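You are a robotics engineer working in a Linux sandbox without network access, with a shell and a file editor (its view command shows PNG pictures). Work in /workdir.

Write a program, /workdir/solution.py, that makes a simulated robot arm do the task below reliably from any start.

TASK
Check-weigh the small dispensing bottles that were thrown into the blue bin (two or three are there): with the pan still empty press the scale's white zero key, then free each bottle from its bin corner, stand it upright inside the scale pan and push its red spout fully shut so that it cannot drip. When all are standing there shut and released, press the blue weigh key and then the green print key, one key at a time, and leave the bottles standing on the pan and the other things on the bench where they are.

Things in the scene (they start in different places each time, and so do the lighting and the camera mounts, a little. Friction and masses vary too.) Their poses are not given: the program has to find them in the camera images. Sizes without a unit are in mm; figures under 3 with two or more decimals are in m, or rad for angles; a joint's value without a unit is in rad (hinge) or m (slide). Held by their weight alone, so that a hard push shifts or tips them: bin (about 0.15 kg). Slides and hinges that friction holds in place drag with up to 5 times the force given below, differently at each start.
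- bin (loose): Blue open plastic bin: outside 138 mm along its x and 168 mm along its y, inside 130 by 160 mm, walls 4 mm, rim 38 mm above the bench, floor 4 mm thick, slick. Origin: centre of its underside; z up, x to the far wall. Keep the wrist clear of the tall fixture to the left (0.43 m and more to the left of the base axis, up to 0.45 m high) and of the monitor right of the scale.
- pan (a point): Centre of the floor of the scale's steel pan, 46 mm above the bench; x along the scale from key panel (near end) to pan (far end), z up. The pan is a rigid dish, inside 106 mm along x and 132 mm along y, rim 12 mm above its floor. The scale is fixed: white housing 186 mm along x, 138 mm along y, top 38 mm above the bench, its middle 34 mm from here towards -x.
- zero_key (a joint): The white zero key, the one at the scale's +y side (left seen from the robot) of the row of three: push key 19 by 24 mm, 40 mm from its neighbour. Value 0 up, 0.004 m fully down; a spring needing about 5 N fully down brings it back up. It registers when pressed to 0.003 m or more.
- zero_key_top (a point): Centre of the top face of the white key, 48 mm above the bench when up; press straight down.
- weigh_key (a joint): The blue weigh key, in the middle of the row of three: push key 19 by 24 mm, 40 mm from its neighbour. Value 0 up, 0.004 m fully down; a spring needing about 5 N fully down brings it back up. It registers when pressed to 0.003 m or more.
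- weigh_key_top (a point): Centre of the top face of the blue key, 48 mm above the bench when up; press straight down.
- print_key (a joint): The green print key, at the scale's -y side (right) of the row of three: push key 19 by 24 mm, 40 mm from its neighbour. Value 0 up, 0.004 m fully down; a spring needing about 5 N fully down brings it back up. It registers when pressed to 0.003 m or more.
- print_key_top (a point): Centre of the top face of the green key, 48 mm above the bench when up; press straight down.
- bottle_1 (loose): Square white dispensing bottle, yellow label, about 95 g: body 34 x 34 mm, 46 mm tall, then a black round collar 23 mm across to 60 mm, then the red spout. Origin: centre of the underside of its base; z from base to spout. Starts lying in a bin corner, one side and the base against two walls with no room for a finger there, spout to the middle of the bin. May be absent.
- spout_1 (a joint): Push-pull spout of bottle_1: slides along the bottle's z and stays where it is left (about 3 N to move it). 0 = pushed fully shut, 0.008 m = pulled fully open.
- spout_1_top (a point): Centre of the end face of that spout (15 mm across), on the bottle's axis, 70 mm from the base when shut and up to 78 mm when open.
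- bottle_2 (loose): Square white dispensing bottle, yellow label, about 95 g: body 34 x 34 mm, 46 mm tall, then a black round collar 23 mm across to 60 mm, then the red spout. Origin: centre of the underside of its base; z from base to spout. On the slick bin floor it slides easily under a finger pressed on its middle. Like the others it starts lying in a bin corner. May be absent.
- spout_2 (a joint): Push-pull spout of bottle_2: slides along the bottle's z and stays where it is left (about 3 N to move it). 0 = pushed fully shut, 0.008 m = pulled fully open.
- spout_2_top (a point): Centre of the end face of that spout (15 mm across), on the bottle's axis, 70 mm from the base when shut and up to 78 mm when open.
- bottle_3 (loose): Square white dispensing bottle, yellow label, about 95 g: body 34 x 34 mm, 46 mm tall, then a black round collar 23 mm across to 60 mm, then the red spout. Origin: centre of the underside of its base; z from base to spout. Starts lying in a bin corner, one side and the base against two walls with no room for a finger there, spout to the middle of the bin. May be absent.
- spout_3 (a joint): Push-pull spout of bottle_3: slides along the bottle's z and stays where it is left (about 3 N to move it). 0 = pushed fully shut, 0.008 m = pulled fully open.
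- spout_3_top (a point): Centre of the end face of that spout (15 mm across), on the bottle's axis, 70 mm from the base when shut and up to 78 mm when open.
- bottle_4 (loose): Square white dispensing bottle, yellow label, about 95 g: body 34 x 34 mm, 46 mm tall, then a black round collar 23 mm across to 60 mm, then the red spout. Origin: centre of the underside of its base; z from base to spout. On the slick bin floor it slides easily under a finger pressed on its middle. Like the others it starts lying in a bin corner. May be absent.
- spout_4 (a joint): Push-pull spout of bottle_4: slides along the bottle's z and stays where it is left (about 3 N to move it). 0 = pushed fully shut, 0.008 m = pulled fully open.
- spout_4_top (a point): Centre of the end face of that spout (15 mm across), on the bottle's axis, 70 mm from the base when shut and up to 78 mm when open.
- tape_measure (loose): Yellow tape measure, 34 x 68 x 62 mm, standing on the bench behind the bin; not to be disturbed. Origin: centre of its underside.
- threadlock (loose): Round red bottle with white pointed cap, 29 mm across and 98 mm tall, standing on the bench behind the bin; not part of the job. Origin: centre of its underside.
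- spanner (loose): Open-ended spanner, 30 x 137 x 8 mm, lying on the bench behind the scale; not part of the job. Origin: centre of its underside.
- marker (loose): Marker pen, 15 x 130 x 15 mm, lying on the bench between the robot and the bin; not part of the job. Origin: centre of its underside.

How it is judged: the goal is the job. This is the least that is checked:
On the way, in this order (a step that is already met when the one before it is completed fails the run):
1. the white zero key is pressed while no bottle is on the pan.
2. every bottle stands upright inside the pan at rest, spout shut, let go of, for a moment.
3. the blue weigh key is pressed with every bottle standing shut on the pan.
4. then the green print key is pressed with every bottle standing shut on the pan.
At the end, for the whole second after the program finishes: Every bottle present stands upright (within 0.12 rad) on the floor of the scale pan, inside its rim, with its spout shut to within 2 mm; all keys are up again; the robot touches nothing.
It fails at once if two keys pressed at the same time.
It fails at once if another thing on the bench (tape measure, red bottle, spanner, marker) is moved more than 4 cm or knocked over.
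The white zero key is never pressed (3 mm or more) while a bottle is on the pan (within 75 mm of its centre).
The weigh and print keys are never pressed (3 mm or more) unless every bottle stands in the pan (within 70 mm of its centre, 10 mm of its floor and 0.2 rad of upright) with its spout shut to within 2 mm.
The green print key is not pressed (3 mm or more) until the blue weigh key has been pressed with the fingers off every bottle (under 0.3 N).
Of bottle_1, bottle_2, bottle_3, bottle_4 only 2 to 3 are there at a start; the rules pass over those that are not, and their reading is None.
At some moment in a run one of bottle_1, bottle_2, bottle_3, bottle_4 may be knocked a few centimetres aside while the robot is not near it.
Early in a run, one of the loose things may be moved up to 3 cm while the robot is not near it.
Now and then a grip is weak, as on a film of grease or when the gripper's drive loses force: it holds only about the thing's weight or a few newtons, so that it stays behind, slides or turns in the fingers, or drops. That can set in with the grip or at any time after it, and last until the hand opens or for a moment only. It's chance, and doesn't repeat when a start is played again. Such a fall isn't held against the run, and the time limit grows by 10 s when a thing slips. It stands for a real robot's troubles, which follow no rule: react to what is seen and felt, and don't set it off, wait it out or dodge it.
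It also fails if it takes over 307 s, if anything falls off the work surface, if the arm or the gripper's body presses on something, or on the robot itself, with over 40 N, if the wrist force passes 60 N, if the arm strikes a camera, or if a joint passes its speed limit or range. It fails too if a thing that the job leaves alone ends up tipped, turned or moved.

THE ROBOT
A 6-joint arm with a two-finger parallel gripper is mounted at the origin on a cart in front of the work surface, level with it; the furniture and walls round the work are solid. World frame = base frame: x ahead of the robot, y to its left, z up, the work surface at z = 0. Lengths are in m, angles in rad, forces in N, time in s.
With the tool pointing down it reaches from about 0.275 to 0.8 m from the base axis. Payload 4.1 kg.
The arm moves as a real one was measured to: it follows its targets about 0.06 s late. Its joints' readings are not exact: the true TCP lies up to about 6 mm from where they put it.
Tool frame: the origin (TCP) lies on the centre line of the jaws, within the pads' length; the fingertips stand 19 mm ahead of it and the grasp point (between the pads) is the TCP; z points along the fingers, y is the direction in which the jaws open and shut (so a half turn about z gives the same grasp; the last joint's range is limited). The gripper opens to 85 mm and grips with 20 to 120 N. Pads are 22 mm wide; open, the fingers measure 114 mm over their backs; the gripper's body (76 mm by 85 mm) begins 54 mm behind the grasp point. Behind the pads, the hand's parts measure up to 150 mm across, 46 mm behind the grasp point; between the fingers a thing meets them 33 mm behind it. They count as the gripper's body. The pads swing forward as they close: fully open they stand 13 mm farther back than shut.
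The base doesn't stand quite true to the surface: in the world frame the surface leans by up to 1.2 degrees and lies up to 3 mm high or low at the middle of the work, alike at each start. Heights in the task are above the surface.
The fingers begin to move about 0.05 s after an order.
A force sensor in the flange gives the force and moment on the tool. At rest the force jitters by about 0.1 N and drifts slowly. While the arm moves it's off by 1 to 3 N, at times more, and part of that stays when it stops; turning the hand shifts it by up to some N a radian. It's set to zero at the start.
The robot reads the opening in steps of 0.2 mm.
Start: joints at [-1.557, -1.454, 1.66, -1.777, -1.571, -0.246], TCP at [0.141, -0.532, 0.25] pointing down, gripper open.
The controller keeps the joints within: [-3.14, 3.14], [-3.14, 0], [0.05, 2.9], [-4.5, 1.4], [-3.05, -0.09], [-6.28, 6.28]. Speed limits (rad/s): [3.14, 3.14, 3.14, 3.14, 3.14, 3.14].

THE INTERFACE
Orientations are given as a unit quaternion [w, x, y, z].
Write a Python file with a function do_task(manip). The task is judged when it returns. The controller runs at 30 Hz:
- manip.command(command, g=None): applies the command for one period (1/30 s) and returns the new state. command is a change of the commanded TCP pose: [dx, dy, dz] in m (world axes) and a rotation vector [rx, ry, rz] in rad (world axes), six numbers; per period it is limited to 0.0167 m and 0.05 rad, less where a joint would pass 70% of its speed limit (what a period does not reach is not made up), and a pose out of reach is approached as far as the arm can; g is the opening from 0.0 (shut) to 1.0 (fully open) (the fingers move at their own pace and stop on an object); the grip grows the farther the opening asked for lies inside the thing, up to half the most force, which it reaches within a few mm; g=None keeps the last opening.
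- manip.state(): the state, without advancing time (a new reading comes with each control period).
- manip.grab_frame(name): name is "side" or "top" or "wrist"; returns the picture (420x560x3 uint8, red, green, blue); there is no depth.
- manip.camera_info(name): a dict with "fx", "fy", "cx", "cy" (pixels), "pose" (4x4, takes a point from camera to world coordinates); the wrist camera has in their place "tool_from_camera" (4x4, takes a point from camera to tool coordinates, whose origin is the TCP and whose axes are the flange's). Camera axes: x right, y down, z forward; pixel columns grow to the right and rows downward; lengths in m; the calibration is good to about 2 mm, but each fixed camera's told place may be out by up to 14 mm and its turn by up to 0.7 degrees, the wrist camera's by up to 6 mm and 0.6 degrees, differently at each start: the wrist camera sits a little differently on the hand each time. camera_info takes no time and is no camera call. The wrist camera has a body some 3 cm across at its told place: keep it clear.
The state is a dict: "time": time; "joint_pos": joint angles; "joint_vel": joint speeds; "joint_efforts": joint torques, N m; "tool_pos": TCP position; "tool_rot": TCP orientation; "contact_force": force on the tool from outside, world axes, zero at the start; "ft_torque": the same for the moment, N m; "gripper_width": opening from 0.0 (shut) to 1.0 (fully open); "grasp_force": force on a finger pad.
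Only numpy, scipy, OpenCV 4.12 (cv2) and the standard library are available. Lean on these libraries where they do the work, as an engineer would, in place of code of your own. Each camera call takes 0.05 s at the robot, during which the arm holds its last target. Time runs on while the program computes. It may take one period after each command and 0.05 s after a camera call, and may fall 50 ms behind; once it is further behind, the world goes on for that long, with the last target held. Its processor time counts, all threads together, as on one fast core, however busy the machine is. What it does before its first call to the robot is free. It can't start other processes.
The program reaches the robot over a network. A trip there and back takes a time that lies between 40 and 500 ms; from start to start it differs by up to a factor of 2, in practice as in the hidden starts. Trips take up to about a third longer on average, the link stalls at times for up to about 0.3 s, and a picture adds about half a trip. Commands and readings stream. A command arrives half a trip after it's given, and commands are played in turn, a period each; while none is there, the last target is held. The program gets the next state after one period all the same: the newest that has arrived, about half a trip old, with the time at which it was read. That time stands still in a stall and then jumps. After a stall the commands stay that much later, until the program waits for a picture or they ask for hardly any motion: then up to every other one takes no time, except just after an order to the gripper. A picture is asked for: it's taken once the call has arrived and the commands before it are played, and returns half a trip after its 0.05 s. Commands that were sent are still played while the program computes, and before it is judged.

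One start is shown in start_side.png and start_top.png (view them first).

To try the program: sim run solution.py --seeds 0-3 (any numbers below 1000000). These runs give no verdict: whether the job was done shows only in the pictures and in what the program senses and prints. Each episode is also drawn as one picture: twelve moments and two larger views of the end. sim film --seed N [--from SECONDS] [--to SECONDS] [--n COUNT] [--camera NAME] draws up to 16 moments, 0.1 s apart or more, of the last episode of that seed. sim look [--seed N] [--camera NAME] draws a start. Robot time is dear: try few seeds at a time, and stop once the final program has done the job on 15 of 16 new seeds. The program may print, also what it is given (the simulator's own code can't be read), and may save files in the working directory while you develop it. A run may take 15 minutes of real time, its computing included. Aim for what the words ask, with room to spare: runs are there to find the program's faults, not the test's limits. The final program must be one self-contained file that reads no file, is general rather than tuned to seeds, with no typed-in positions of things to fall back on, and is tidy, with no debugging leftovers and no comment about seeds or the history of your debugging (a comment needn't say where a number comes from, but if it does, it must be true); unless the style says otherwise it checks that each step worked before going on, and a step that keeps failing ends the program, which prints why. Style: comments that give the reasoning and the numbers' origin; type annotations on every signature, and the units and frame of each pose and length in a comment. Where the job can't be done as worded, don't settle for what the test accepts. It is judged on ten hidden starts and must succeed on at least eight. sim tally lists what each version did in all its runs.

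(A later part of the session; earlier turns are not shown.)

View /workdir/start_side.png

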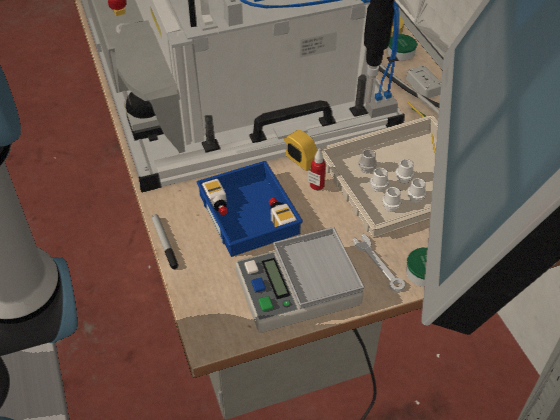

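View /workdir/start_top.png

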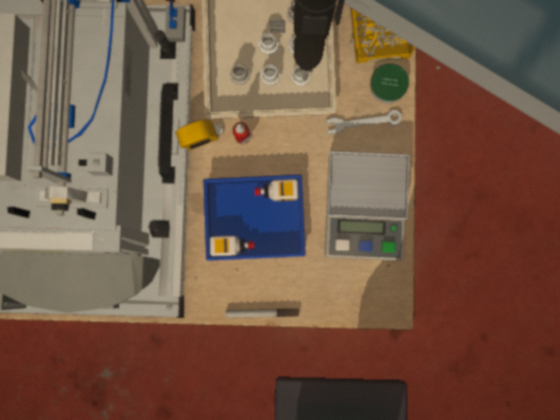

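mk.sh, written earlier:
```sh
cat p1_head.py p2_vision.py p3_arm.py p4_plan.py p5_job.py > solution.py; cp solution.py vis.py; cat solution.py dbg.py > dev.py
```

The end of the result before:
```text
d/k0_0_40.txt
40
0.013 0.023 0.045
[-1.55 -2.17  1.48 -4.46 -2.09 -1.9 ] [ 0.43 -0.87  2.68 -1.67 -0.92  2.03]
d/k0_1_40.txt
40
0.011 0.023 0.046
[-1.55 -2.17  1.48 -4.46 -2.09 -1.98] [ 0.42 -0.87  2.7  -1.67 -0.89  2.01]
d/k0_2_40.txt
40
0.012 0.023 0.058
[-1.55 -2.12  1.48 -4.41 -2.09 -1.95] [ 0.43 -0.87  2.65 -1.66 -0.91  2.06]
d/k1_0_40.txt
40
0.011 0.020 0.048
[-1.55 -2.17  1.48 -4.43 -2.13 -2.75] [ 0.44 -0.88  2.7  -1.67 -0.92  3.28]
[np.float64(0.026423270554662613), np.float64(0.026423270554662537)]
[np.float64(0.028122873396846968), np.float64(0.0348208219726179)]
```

```bash
cd /workdir && sh mk.sh && sim run solution.py --seeds 300-303; sim tally | tail -1
```

```text
seed 300: ran (101.37 s, 0.67 s of it while the program computed)
  peaks (forces smoothed over 0.04 s; joint_speed as a share of its limit): {'wrist_N': 21.39, 'joint_speed': 0.48}
  printed:
      17.3 s  zero key pressed
      19.5 s  2 bottles in the bin
      19.5 s  sliding a bottle by 30 mm
      29.2 s  gripping a bottle with the hand tilted -25 degrees
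      44.4 s  bottle set down in the pan
      50.5 s  sliding a bottle by 35 mm
      60.8 s  gripping a bottle with the hand tilted -25 degrees
      75.6 s  bottle set down in the pan
      85.0 s  spout pushed shut, within 0.2 mm by touch
      88.7 s  spout pushed shut, within 0.2 mm by touch
      92.1 s  2 bottles stand shut in the pan
      96.3 s  weigh key pressed
      99.2 s  print key pressed
     100.0 s  done
seed 301: ran (104.07 s, 0.62 s of it while the program computed)
  peaks (forces smoothed over 0.04 s; joint_speed as a share of its limit): {'wrist_N': 20.84, 'joint_speed': 0.49}
  printed:
      17.4 s  zero key pressed
      19.7 s  2 bottles in the bin
      19.7 s  sliding a bottle by 35 mm
      29.9 s  gripping a bottle with the hand tilted -30 degrees
      46.1 s  bottle set down in the pan
      51.9 s  sliding a bottle by 35 mm
      62.1 s  gripping a bottle with the hand tilted -30 degrees
      77.4 s  bottle set down in the pan
      86.0 s  spout pushed shut, within 0.2 mm by touch
      90.8 s  spout pushed shut, within 0.2 mm by touch
      95.2 s  2 bottles stand shut in the pan
      99.1 s  weigh key pressed
     102.1 s  print key pressed
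     102.7 s  done
seed 302: ran (149.06 s, 1.4 s of it while the program computed)
  peaks (forces smoothed over 0.04 s; joint_speed as a share of its limit): {'wrist_N': 24.51, 'joint_speed': 0.5}
  printed:
      17.4 s  zero key pressed
      19.7 s  3 bottles in the bin
      19.7 s  sliding a bottle by 35 mm
      35.8 s  gripping a bottle with the hand tilted -30 degrees
      52.0 s  bottle set down in the pan
      57.8 s  sliding a bottle by 30 mm
      67.9 s  gripping a bottle with the hand tilted -25 degrees
      83.0 s  bottle set down in the pan
      89.2 s  sliding a bottle by 35 mm
      99.3 s  gripping a bottle with the hand tilted -25 degrees
     121.2 s  bottle set down in the pan
     129.9 s  spout pushed shut, within 0.1 mm by touch
     132.9 s  spout pushed shut, within 0.2 mm by touch
     136.7 s  spout pushed shut, within 0.1 mm by touch
     140.1 s  3 bottles stand shut in the pan
     144.1 s  weigh key pressed
     147.1 s  print key pressed
     147.7 s  done
seed 303: ran (137.32 s, 0.78 s of it while the program computed)
  peaks (forces smoothed over 0.04 s; joint_speed as a share of its limit): {'wrist_N': 21.19, 'joint_speed': 0.52}
  printed:
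      17.1 s  zero key pressed
      19.4 s  2 bottles in the bin
      19.4 s  sliding a bottle by 35 mm
      29.3 s  gripping a bottle with the hand tilted -25 degrees
      44.2 s  bottle set down in the pan
      50.4 s  sliding a bottle by 35 mm
      60.3 s  gripping a bottle with the hand tilted -30 degrees
      67.5 s  setback: the bottle has dropped
      74.9 s  gripping a bottle with the hand tilted -30 degrees
      78.7 s  setback: the bottle is no longer where it was
      86.2 s  sliding a bottle by 16 mm
      95.9 s  gripping a bottle with the hand tilted -30 degrees
     111.4 s  bottle set down in the pan
     120.5 s  spout pushed shut, within 0.1 mm by touch
     124.5 s  spout pushed shut, within 0.1 mm by touch
     128.8 s  2 bottles stand shut in the pan
     132.6 s  weigh key pressed
     135.4 s  print key pressed
     136.0 s  done
seed 300 drawn, picture: /workdir/pics/film_46_300.png
seed 301 drawn, picture: /workdir/pics/film_46_301.png
seed 302 drawn, picture: /workdir/pics/film_46_302.png
seed 303 drawn, picture: /workdir/pics/film_46_303.png
4 run
version 19, solution.py as it stands: 4 runs, on seeds 300-303; peak wrist force 24 N, highest fall 0 mm, largest shift of a thing to be left alone 3 mm
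```

```bash
cd /workdir && sim run solution.py --seeds 304-307 | grep -v 'sliding\|gripping\|set down in the pan$'; sim tally | tail -1
cat > ends.py <<'E'
import sys,glob,cv2,numpy as np,os
rows=[]
for s in sys.argv[1:]:
    I=cv2.imread(max(glob.glob(f'pics/film_*_{s}.png'),key=os.path.getmtime))
    r=np.hstack([cv2.resize(I[30:210,50:280],(345,270)),cv2.resize(I[480:660,950:1180],(345,270)),cv2.resize(I[790:1060,740:1060],(320,270))])
    cv2.putText(r,s,(5,25),0,.8,(0,255,255),2); rows.append(r)
cv2.imwrite('m.png',np.vstack([np.hstack(rows[i:i+2]) for i in range(0,len(rows),2)]))
E
python ends.py 300 301 302 303 304 305 306 307
```

View /workdir/m.png

```text
seed 304: ran (106.32 s, 0.57 s of it while the program computed)
  peaks (forces smoothed over 0.04 s; joint_speed as a share of its limit): {'wrist_N': 22.99, 'joint_speed': 0.48}
  printed:
      18.4 s  zero key pressed
      20.6 s  2 bottles in the bin
      88.0 s  spout pushed shut, within 0.2 mm by touch
      92.4 s  spout pushed shut, within 0.2 mm by touch
      96.9 s  2 bottles stand shut in the pan
     101.2 s  weigh key pressed
     104.2 s  print key pressed
     104.9 s  done
seed 305: ran (160.64 s, 1.62 s of it while the program computed)
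  peaks (forces smoothed over 0.04 s; joint_speed as a share of its limit): {'wrist_N': 23.02, 'joint_speed': 0.49}
  printed:
      18.1 s  zero key pressed
      20.4 s  3 bottles in the bin
      37.5 s  setback: no sound grip on the body
      63.5 s  a bottle on the pan seems to have moved
     139.8 s  spout pushed shut, within 0.1 mm by touch
     143.2 s  spout pushed shut, within 0.1 mm by touch
     147.5 s  spout pushed shut, within 0.1 mm by touch
     151.5 s  3 bottles stand shut in the pan
     155.3 s  weigh key pressed
     158.6 s  print key pressed
     159.3 s  done
seed 306: ran (113.83 s, 0.65 s of it while the program computed)
  peaks (forces smoothed over 0.04 s; joint_speed as a share of its limit): {'wrist_N': 23.35, 'joint_speed': 0.5}
  printed:
      17.9 s  zero key pressed
      20.5 s  2 bottles in the bin
      96.2 s  spout pushed shut, within 0.3 mm by touch
      99.7 s  spout pushed shut, within 0.2 mm by touch
     104.0 s  2 bottles stand shut in the pan
     108.6 s  weigh key pressed
     111.9 s  print key pressed
     112.4 s  done
seed 307: ran (101.13 s, 0.63 s of it while the program computed)
  peaks (forces smoothed over 0.04 s; joint_speed as a share of its limit): {'wrist_N': 22.86, 'joint_speed': 0.48}
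  printed:
      17.6 s  zero key pressed
      19.9 s  2 bottles in the bin
      83.9 s  spout pushed shut, within 0.2 mm by touch
      87.8 s  spout pushed shut, within 0.2 mm by touch
      92.3 s  2 bottles stand shut in the pan
      96.2 s  weigh key pressed
      99.2 s  print key pressed
      99.8 s  done
seed 304 drawn, picture: /workdir/pics/film_50_304.png
seed 305 drawn, picture: /workdir/pics/film_50_305.png
seed 306 drawn, picture: /workdir/pics/film_50_306.png
seed 307 drawn, picture: /workdir/pics/film_50_307.png
4 run
version 19, solution.py as it stands: 8 runs, on seeds 300-307; peak wrist force 24 N, highest fall 0 mm, largest shift of a thing to be left alone 3 mm
```

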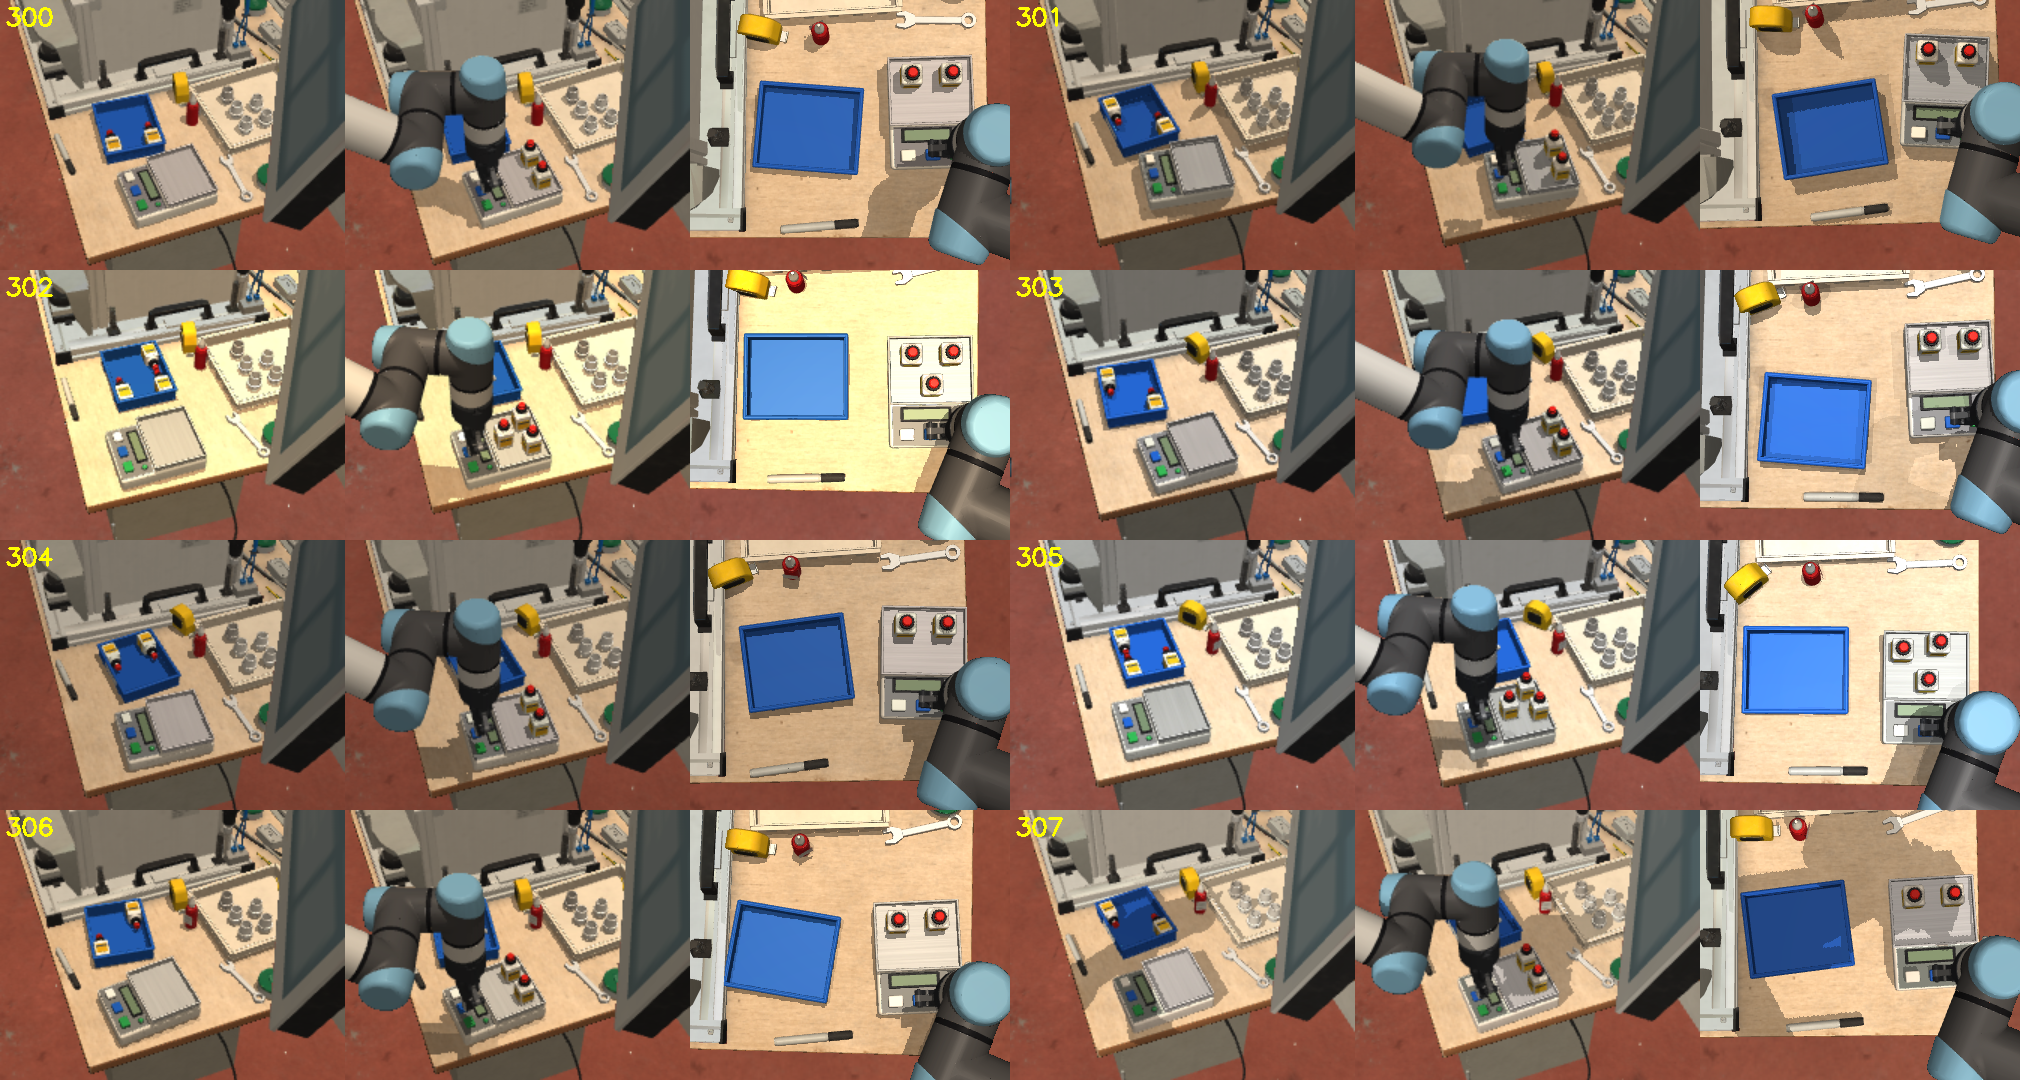

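```bash
cd /workdir && sim run solution.py --seeds 308-311 | grep -v 'sliding\|gripping\|set down in the pan$'; sim tally | tail -1
```

```text
seed 308: ran (110.86 s, 0.68 s of it while the program computed)
  peaks (forces smoothed over 0.04 s; joint_speed as a share of its limit): {'wrist_N': 21.85, 'joint_speed': 0.51}
  printed:
      18.2 s  zero key pressed
      20.5 s  2 bottles in the bin
      52.2 s  a bottle on the pan seems to have moved
      93.5 s  spout pushed shut, within 0.2 mm by touch
      98.0 s  spout pushed shut, within 0.1 mm by touch
     101.6 s  2 bottles stand shut in the pan
     105.7 s  weigh key pressed
     108.9 s  print key pressed
     109.5 s  done
seed 309: ran (162.55 s, 1.89 s of it while the program computed)
  peaks (forces smoothed over 0.04 s; joint_speed as a share of its limit): {'wrist_N': 22.68, 'joint_speed': 0.49}
  printed:
      17.4 s  zero key pressed
      19.6 s  3 bottles in the bin
      51.4 s  a bottle on the pan seems to have moved
     142.1 s  spout pushed shut, within 0.1 mm by touch
     145.3 s  spout pushed shut, within 0.2 mm by touch
     149.6 s  spout pushed shut, within 0.2 mm by touch
     153.6 s  3 bottles stand shut in the pan
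     157.6 s  weigh key pressed
     160.5 s  print key pressed
     161.2 s  done
seed 310: ran (145.1 s, 1.57 s of it while the program computed)
  peaks (forces smoothed over 0.04 s; joint_speed as a share of its limit): {'wrist_N': 23.05, 'joint_speed': 0.48}
  printed:
      17.6 s  zero key pressed
      19.9 s  3 bottles in the bin
     125.0 s  spout pushed shut, within 0.2 mm by touch
     129.0 s  spout pushed shut, within 0.2 mm by touch
     132.8 s  spout pushed shut, within 0.2 mm by touch
     136.4 s  3 bottles stand shut in the pan
     140.2 s  weigh key pressed
     143.1 s  print key pressed
     143.7 s  done
seed 311: ran (109.42 s, 0.68 s of it while the program computed)
  peaks (forces smoothed over 0.04 s; joint_speed as a share of its limit): {'wrist_N': 22.44, 'joint_speed': 0.52}
  printed:
      17.8 s  zero key pressed
      20.1 s  2 bottles in the bin
      51.8 s  a bottle on the pan seems to have moved
      90.6 s  spout pushed shut, within 0.2 mm by touch
      95.9 s  spout pushed shut, within 0.2 mm by touch
     100.2 s  2 bottles stand shut in the pan
     104.2 s  weigh key pressed
     107.3 s  print key pressed
     108.1 s  done
seed 308 drawn, picture: /workdir/pics/film_54_308.png
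seed 309 drawn, picture: /workdir/pics/film_54_309.png
seed 310 drawn, picture: /workdir/pics/film_54_310.png
seed 311 drawn, picture: /workdir/pics/film_54_311.png
4 run
version 19, solution.py as it stands: 12 runs, on seeds 300-311; peak wrist force 24 N, highest fall 0 mm, largest shift of a thing to be left alone 3 mm
```

```bash
cd /workdir && sim run solution.py --seeds 312-315 | grep -v 'sliding\|gripping\|set down in the pan$'; sim tally | tail -1; python ends.py 308 309 310 311 312 313 314 315
```

View /workdir/m.png

```text
seed 312: ran (159.87 s, 1.62 s of it while the program computed)
  peaks (forces smoothed over 0.04 s; joint_speed as a share of its limit): {'wrist_N': 22.26, 'joint_speed': 0.48}
  printed:
      17.5 s  zero key pressed
      19.6 s  3 bottles in the bin
      51.1 s  a bottle on the pan seems to have moved
     103.6 s  setback: no sound grip on the body
     139.4 s  spout pushed shut, within 0.2 mm by touch
     143.0 s  spout pushed shut, within 0.2 mm by touch
     146.6 s  spout pushed shut, within 0.2 mm by touch
     150.9 s  3 bottles stand shut in the pan
     154.9 s  weigh key pressed
     157.9 s  print key pressed
     158.5 s  done
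seed 313: ran (144.38 s, 1.15 s of it while the program computed)
  peaks (forces smoothed over 0.04 s; joint_speed as a share of its limit): {'wrist_N': 21.92, 'joint_speed': 0.48}
  printed:
      17.9 s  zero key pressed
      20.3 s  3 bottles in the bin
      37.4 s  setback: no sound grip on the body
     122.3 s  spout pushed shut, within 0.1 mm by touch
     127.5 s  spout pushed shut, within 0.1 mm by touch
     131.6 s  spout pushed shut, within 0.2 mm by touch
     135.2 s  3 bottles stand shut in the pan
     139.3 s  weigh key pressed
     142.3 s  print key pressed
     143.0 s  done
seed 314: ran (101.17 s, 0.75 s of it while the program computed)
  peaks (forces smoothed over 0.04 s; joint_speed as a share of its limit): {'wrist_N': 21.96, 'joint_speed': 0.49}
  printed:
      16.8 s  zero key pressed
      19.0 s  2 bottles in the bin
      84.6 s  spout pushed shut, within 0.2 mm by touch
      88.6 s  spout pushed shut, within 0.2 mm by touch
      92.8 s  2 bottles stand shut in the pan
      96.5 s  weigh key pressed
      99.2 s  print key pressed
      99.8 s  done
seed 315: ran (108.75 s, 0.88 s of it while the program computed)
  peaks (forces smoothed over 0.04 s; joint_speed as a share of its limit): {'wrist_N': 22.28, 'joint_speed': 0.48}
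  printed:
      17.4 s  zero key pressed
      19.9 s  2 bottles in the bin
      63.3 s  a bottle on the pan seems to have moved
      91.1 s  spout pushed shut, within 0.2 mm by touch
      95.0 s  spout pushed shut, within 0.2 mm by touch
      99.6 s  2 bottles stand shut in the pan
     103.6 s  weigh key pressed
     106.8 s  print key pressed
     107.4 s  done
seed 312 drawn, picture: /workdir/pics/film_58_312.png
seed 313 drawn, picture: /workdir/pics/film_58_313.png
seed 314 drawn, picture: /workdir/pics/film_58_314.png
seed 315 drawn, picture: /workdir/pics/film_58_315.png
4 run
version 19, solution.py as it stands: 16 runs, on seeds 300-315; peak wrist force 24 N, highest fall 0 mm, largest shift of a thing to be left alone 3 mm
```

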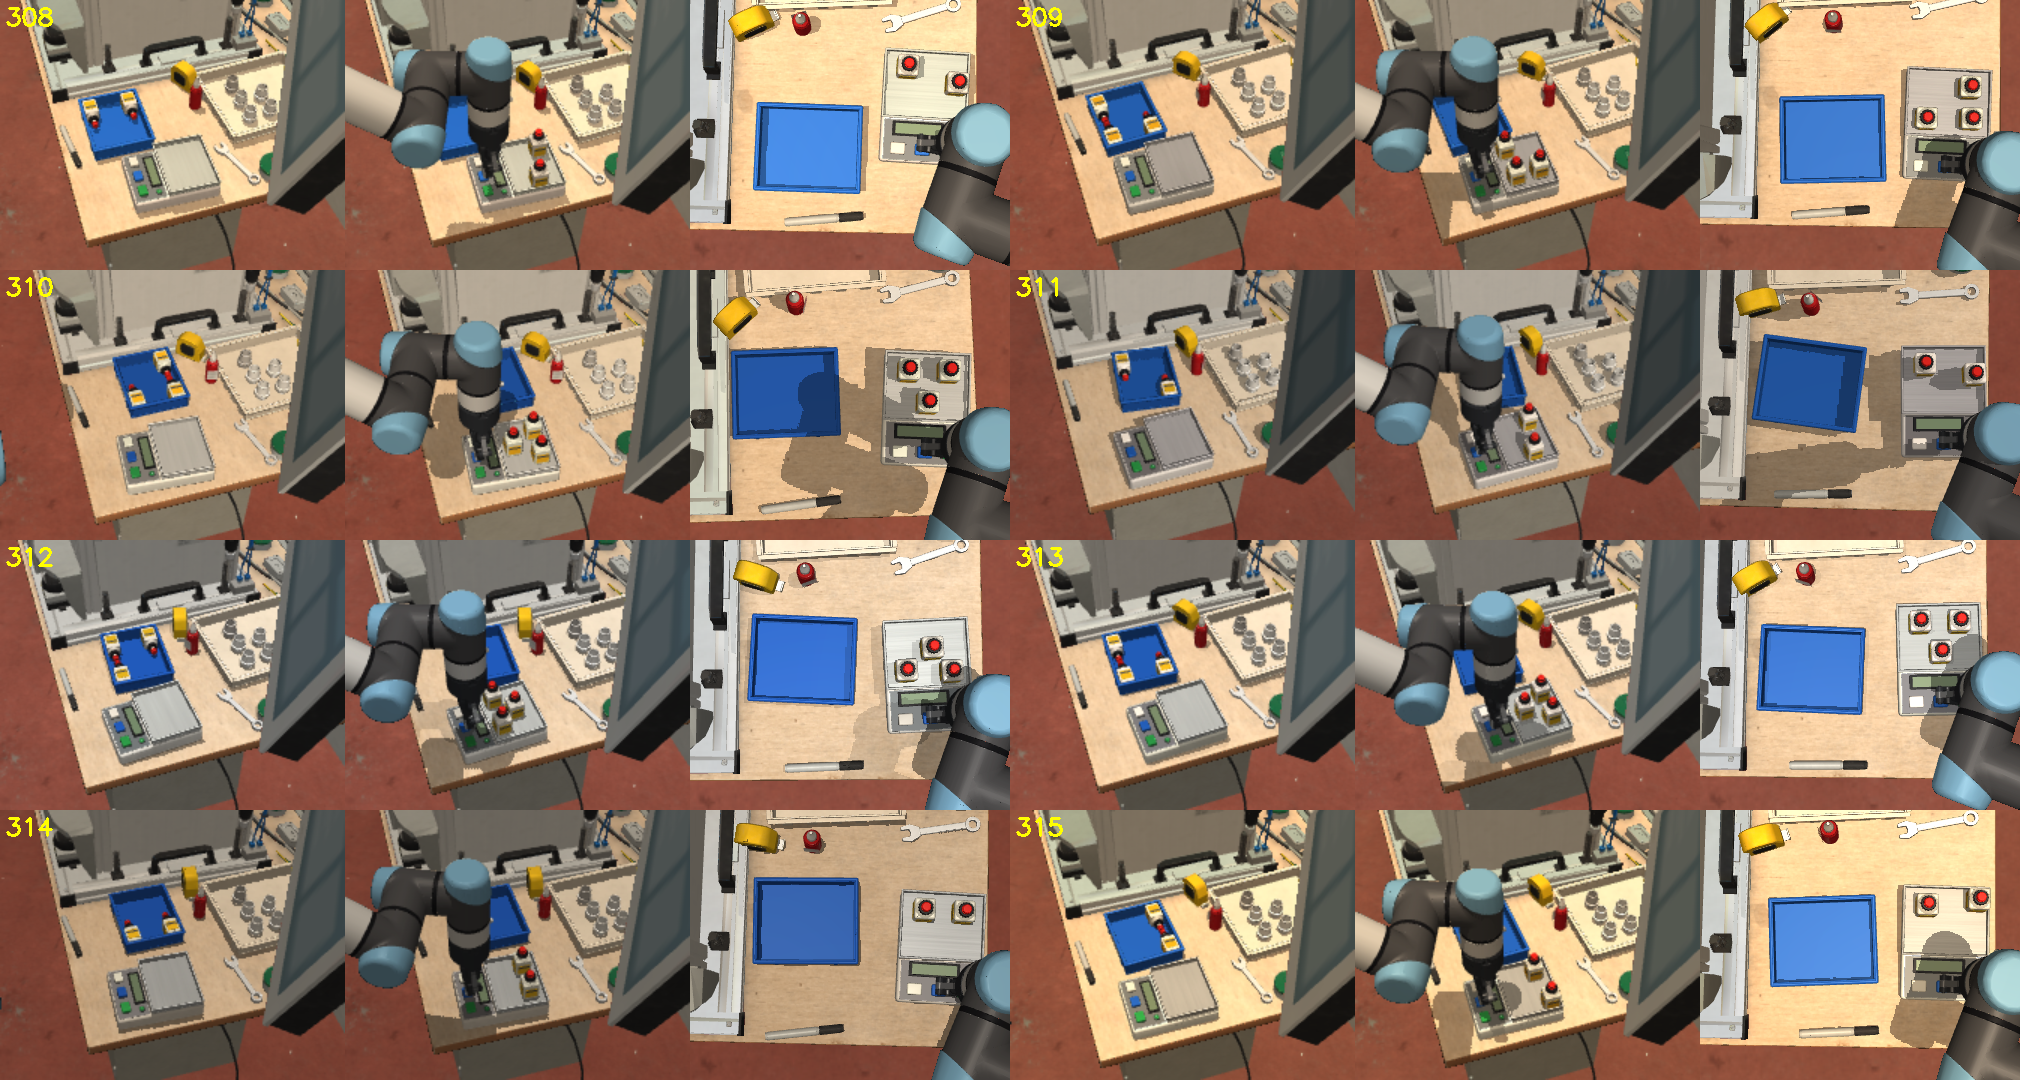

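```bash
cd /workdir && python - <<'E'
import ast,re
s=open('solution.py').read(); t=ast.parse(s)
print('unannotated:',[f.name for f in ast.walk(t) if isinstance(f,ast.FunctionDef) and (f.returns is None or any(a.annotation is None and a.arg!='self' for a in f.args.args))])
print('leftovers:',re.findall(r'(?i)seed|debug|pickle|open\(|imwrite|TODO',s), 'lines',s.count('\n'))
print('unused:',[n for n in re.findall(r'^([A-Z_]+) =',s,re.M)+re.findall(r'def (\w+)',s) if len(re.findall(r'\b'+n+r'\b',s))<2])
E
sim tally | tail -9
```

```text
unannotated: []
leftovers: [] lines 1430
unused: ['__matmul__', '__add__', 'do_task']
version 11, solution.py: 4 runs, on seeds 100-103; peak wrist force 24 N, highest fall 0 mm, largest shift of a thing to be left alone 11 mm
version 12, dev2.py: 1 runs, on seeds 103; peak wrist force 22 N, highest fall 0 mm, largest shift of a thing to be left alone 0 mm
version 13, solution.py: 5 runs, on seeds 103-107; peak wrist force 24 N, highest fall 0 mm, largest shift of a thing to be left alone 9 mm
version 14, dev.py: 2 runs, on seeds 103,107; peak wrist force 23 N, highest fall 0 mm, largest shift of a thing to be left alone 10 mm
version 15, inj.py: 1 runs, on seeds 104; peak wrist force 22 N, highest fall 0 mm, largest shift of a thing to be left alone 3 mm
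version 16, dev.py: 2 runs, on seeds 102-103; peak wrist force 23 N, highest fall 0 mm, largest shift of a thing to be left alone 2 mm
version 17, solution.py: 4 runs, on seeds 200-203; peak wrist force 24 N, highest fall 0 mm, largest shift of a thing to be left alone 4 mm
version 18, dev2.py: 1 runs, on seeds 201; peak wrist force 22 N, highest fall 0 mm, largest shift of a thing to be left alone 1 mm
version 19, solution.py as it stands: 16 runs, on seeds 300-315; peak wrist force 24 N, highest fall 0 mm, largest shift of a thing to be left alone 3 mm
```

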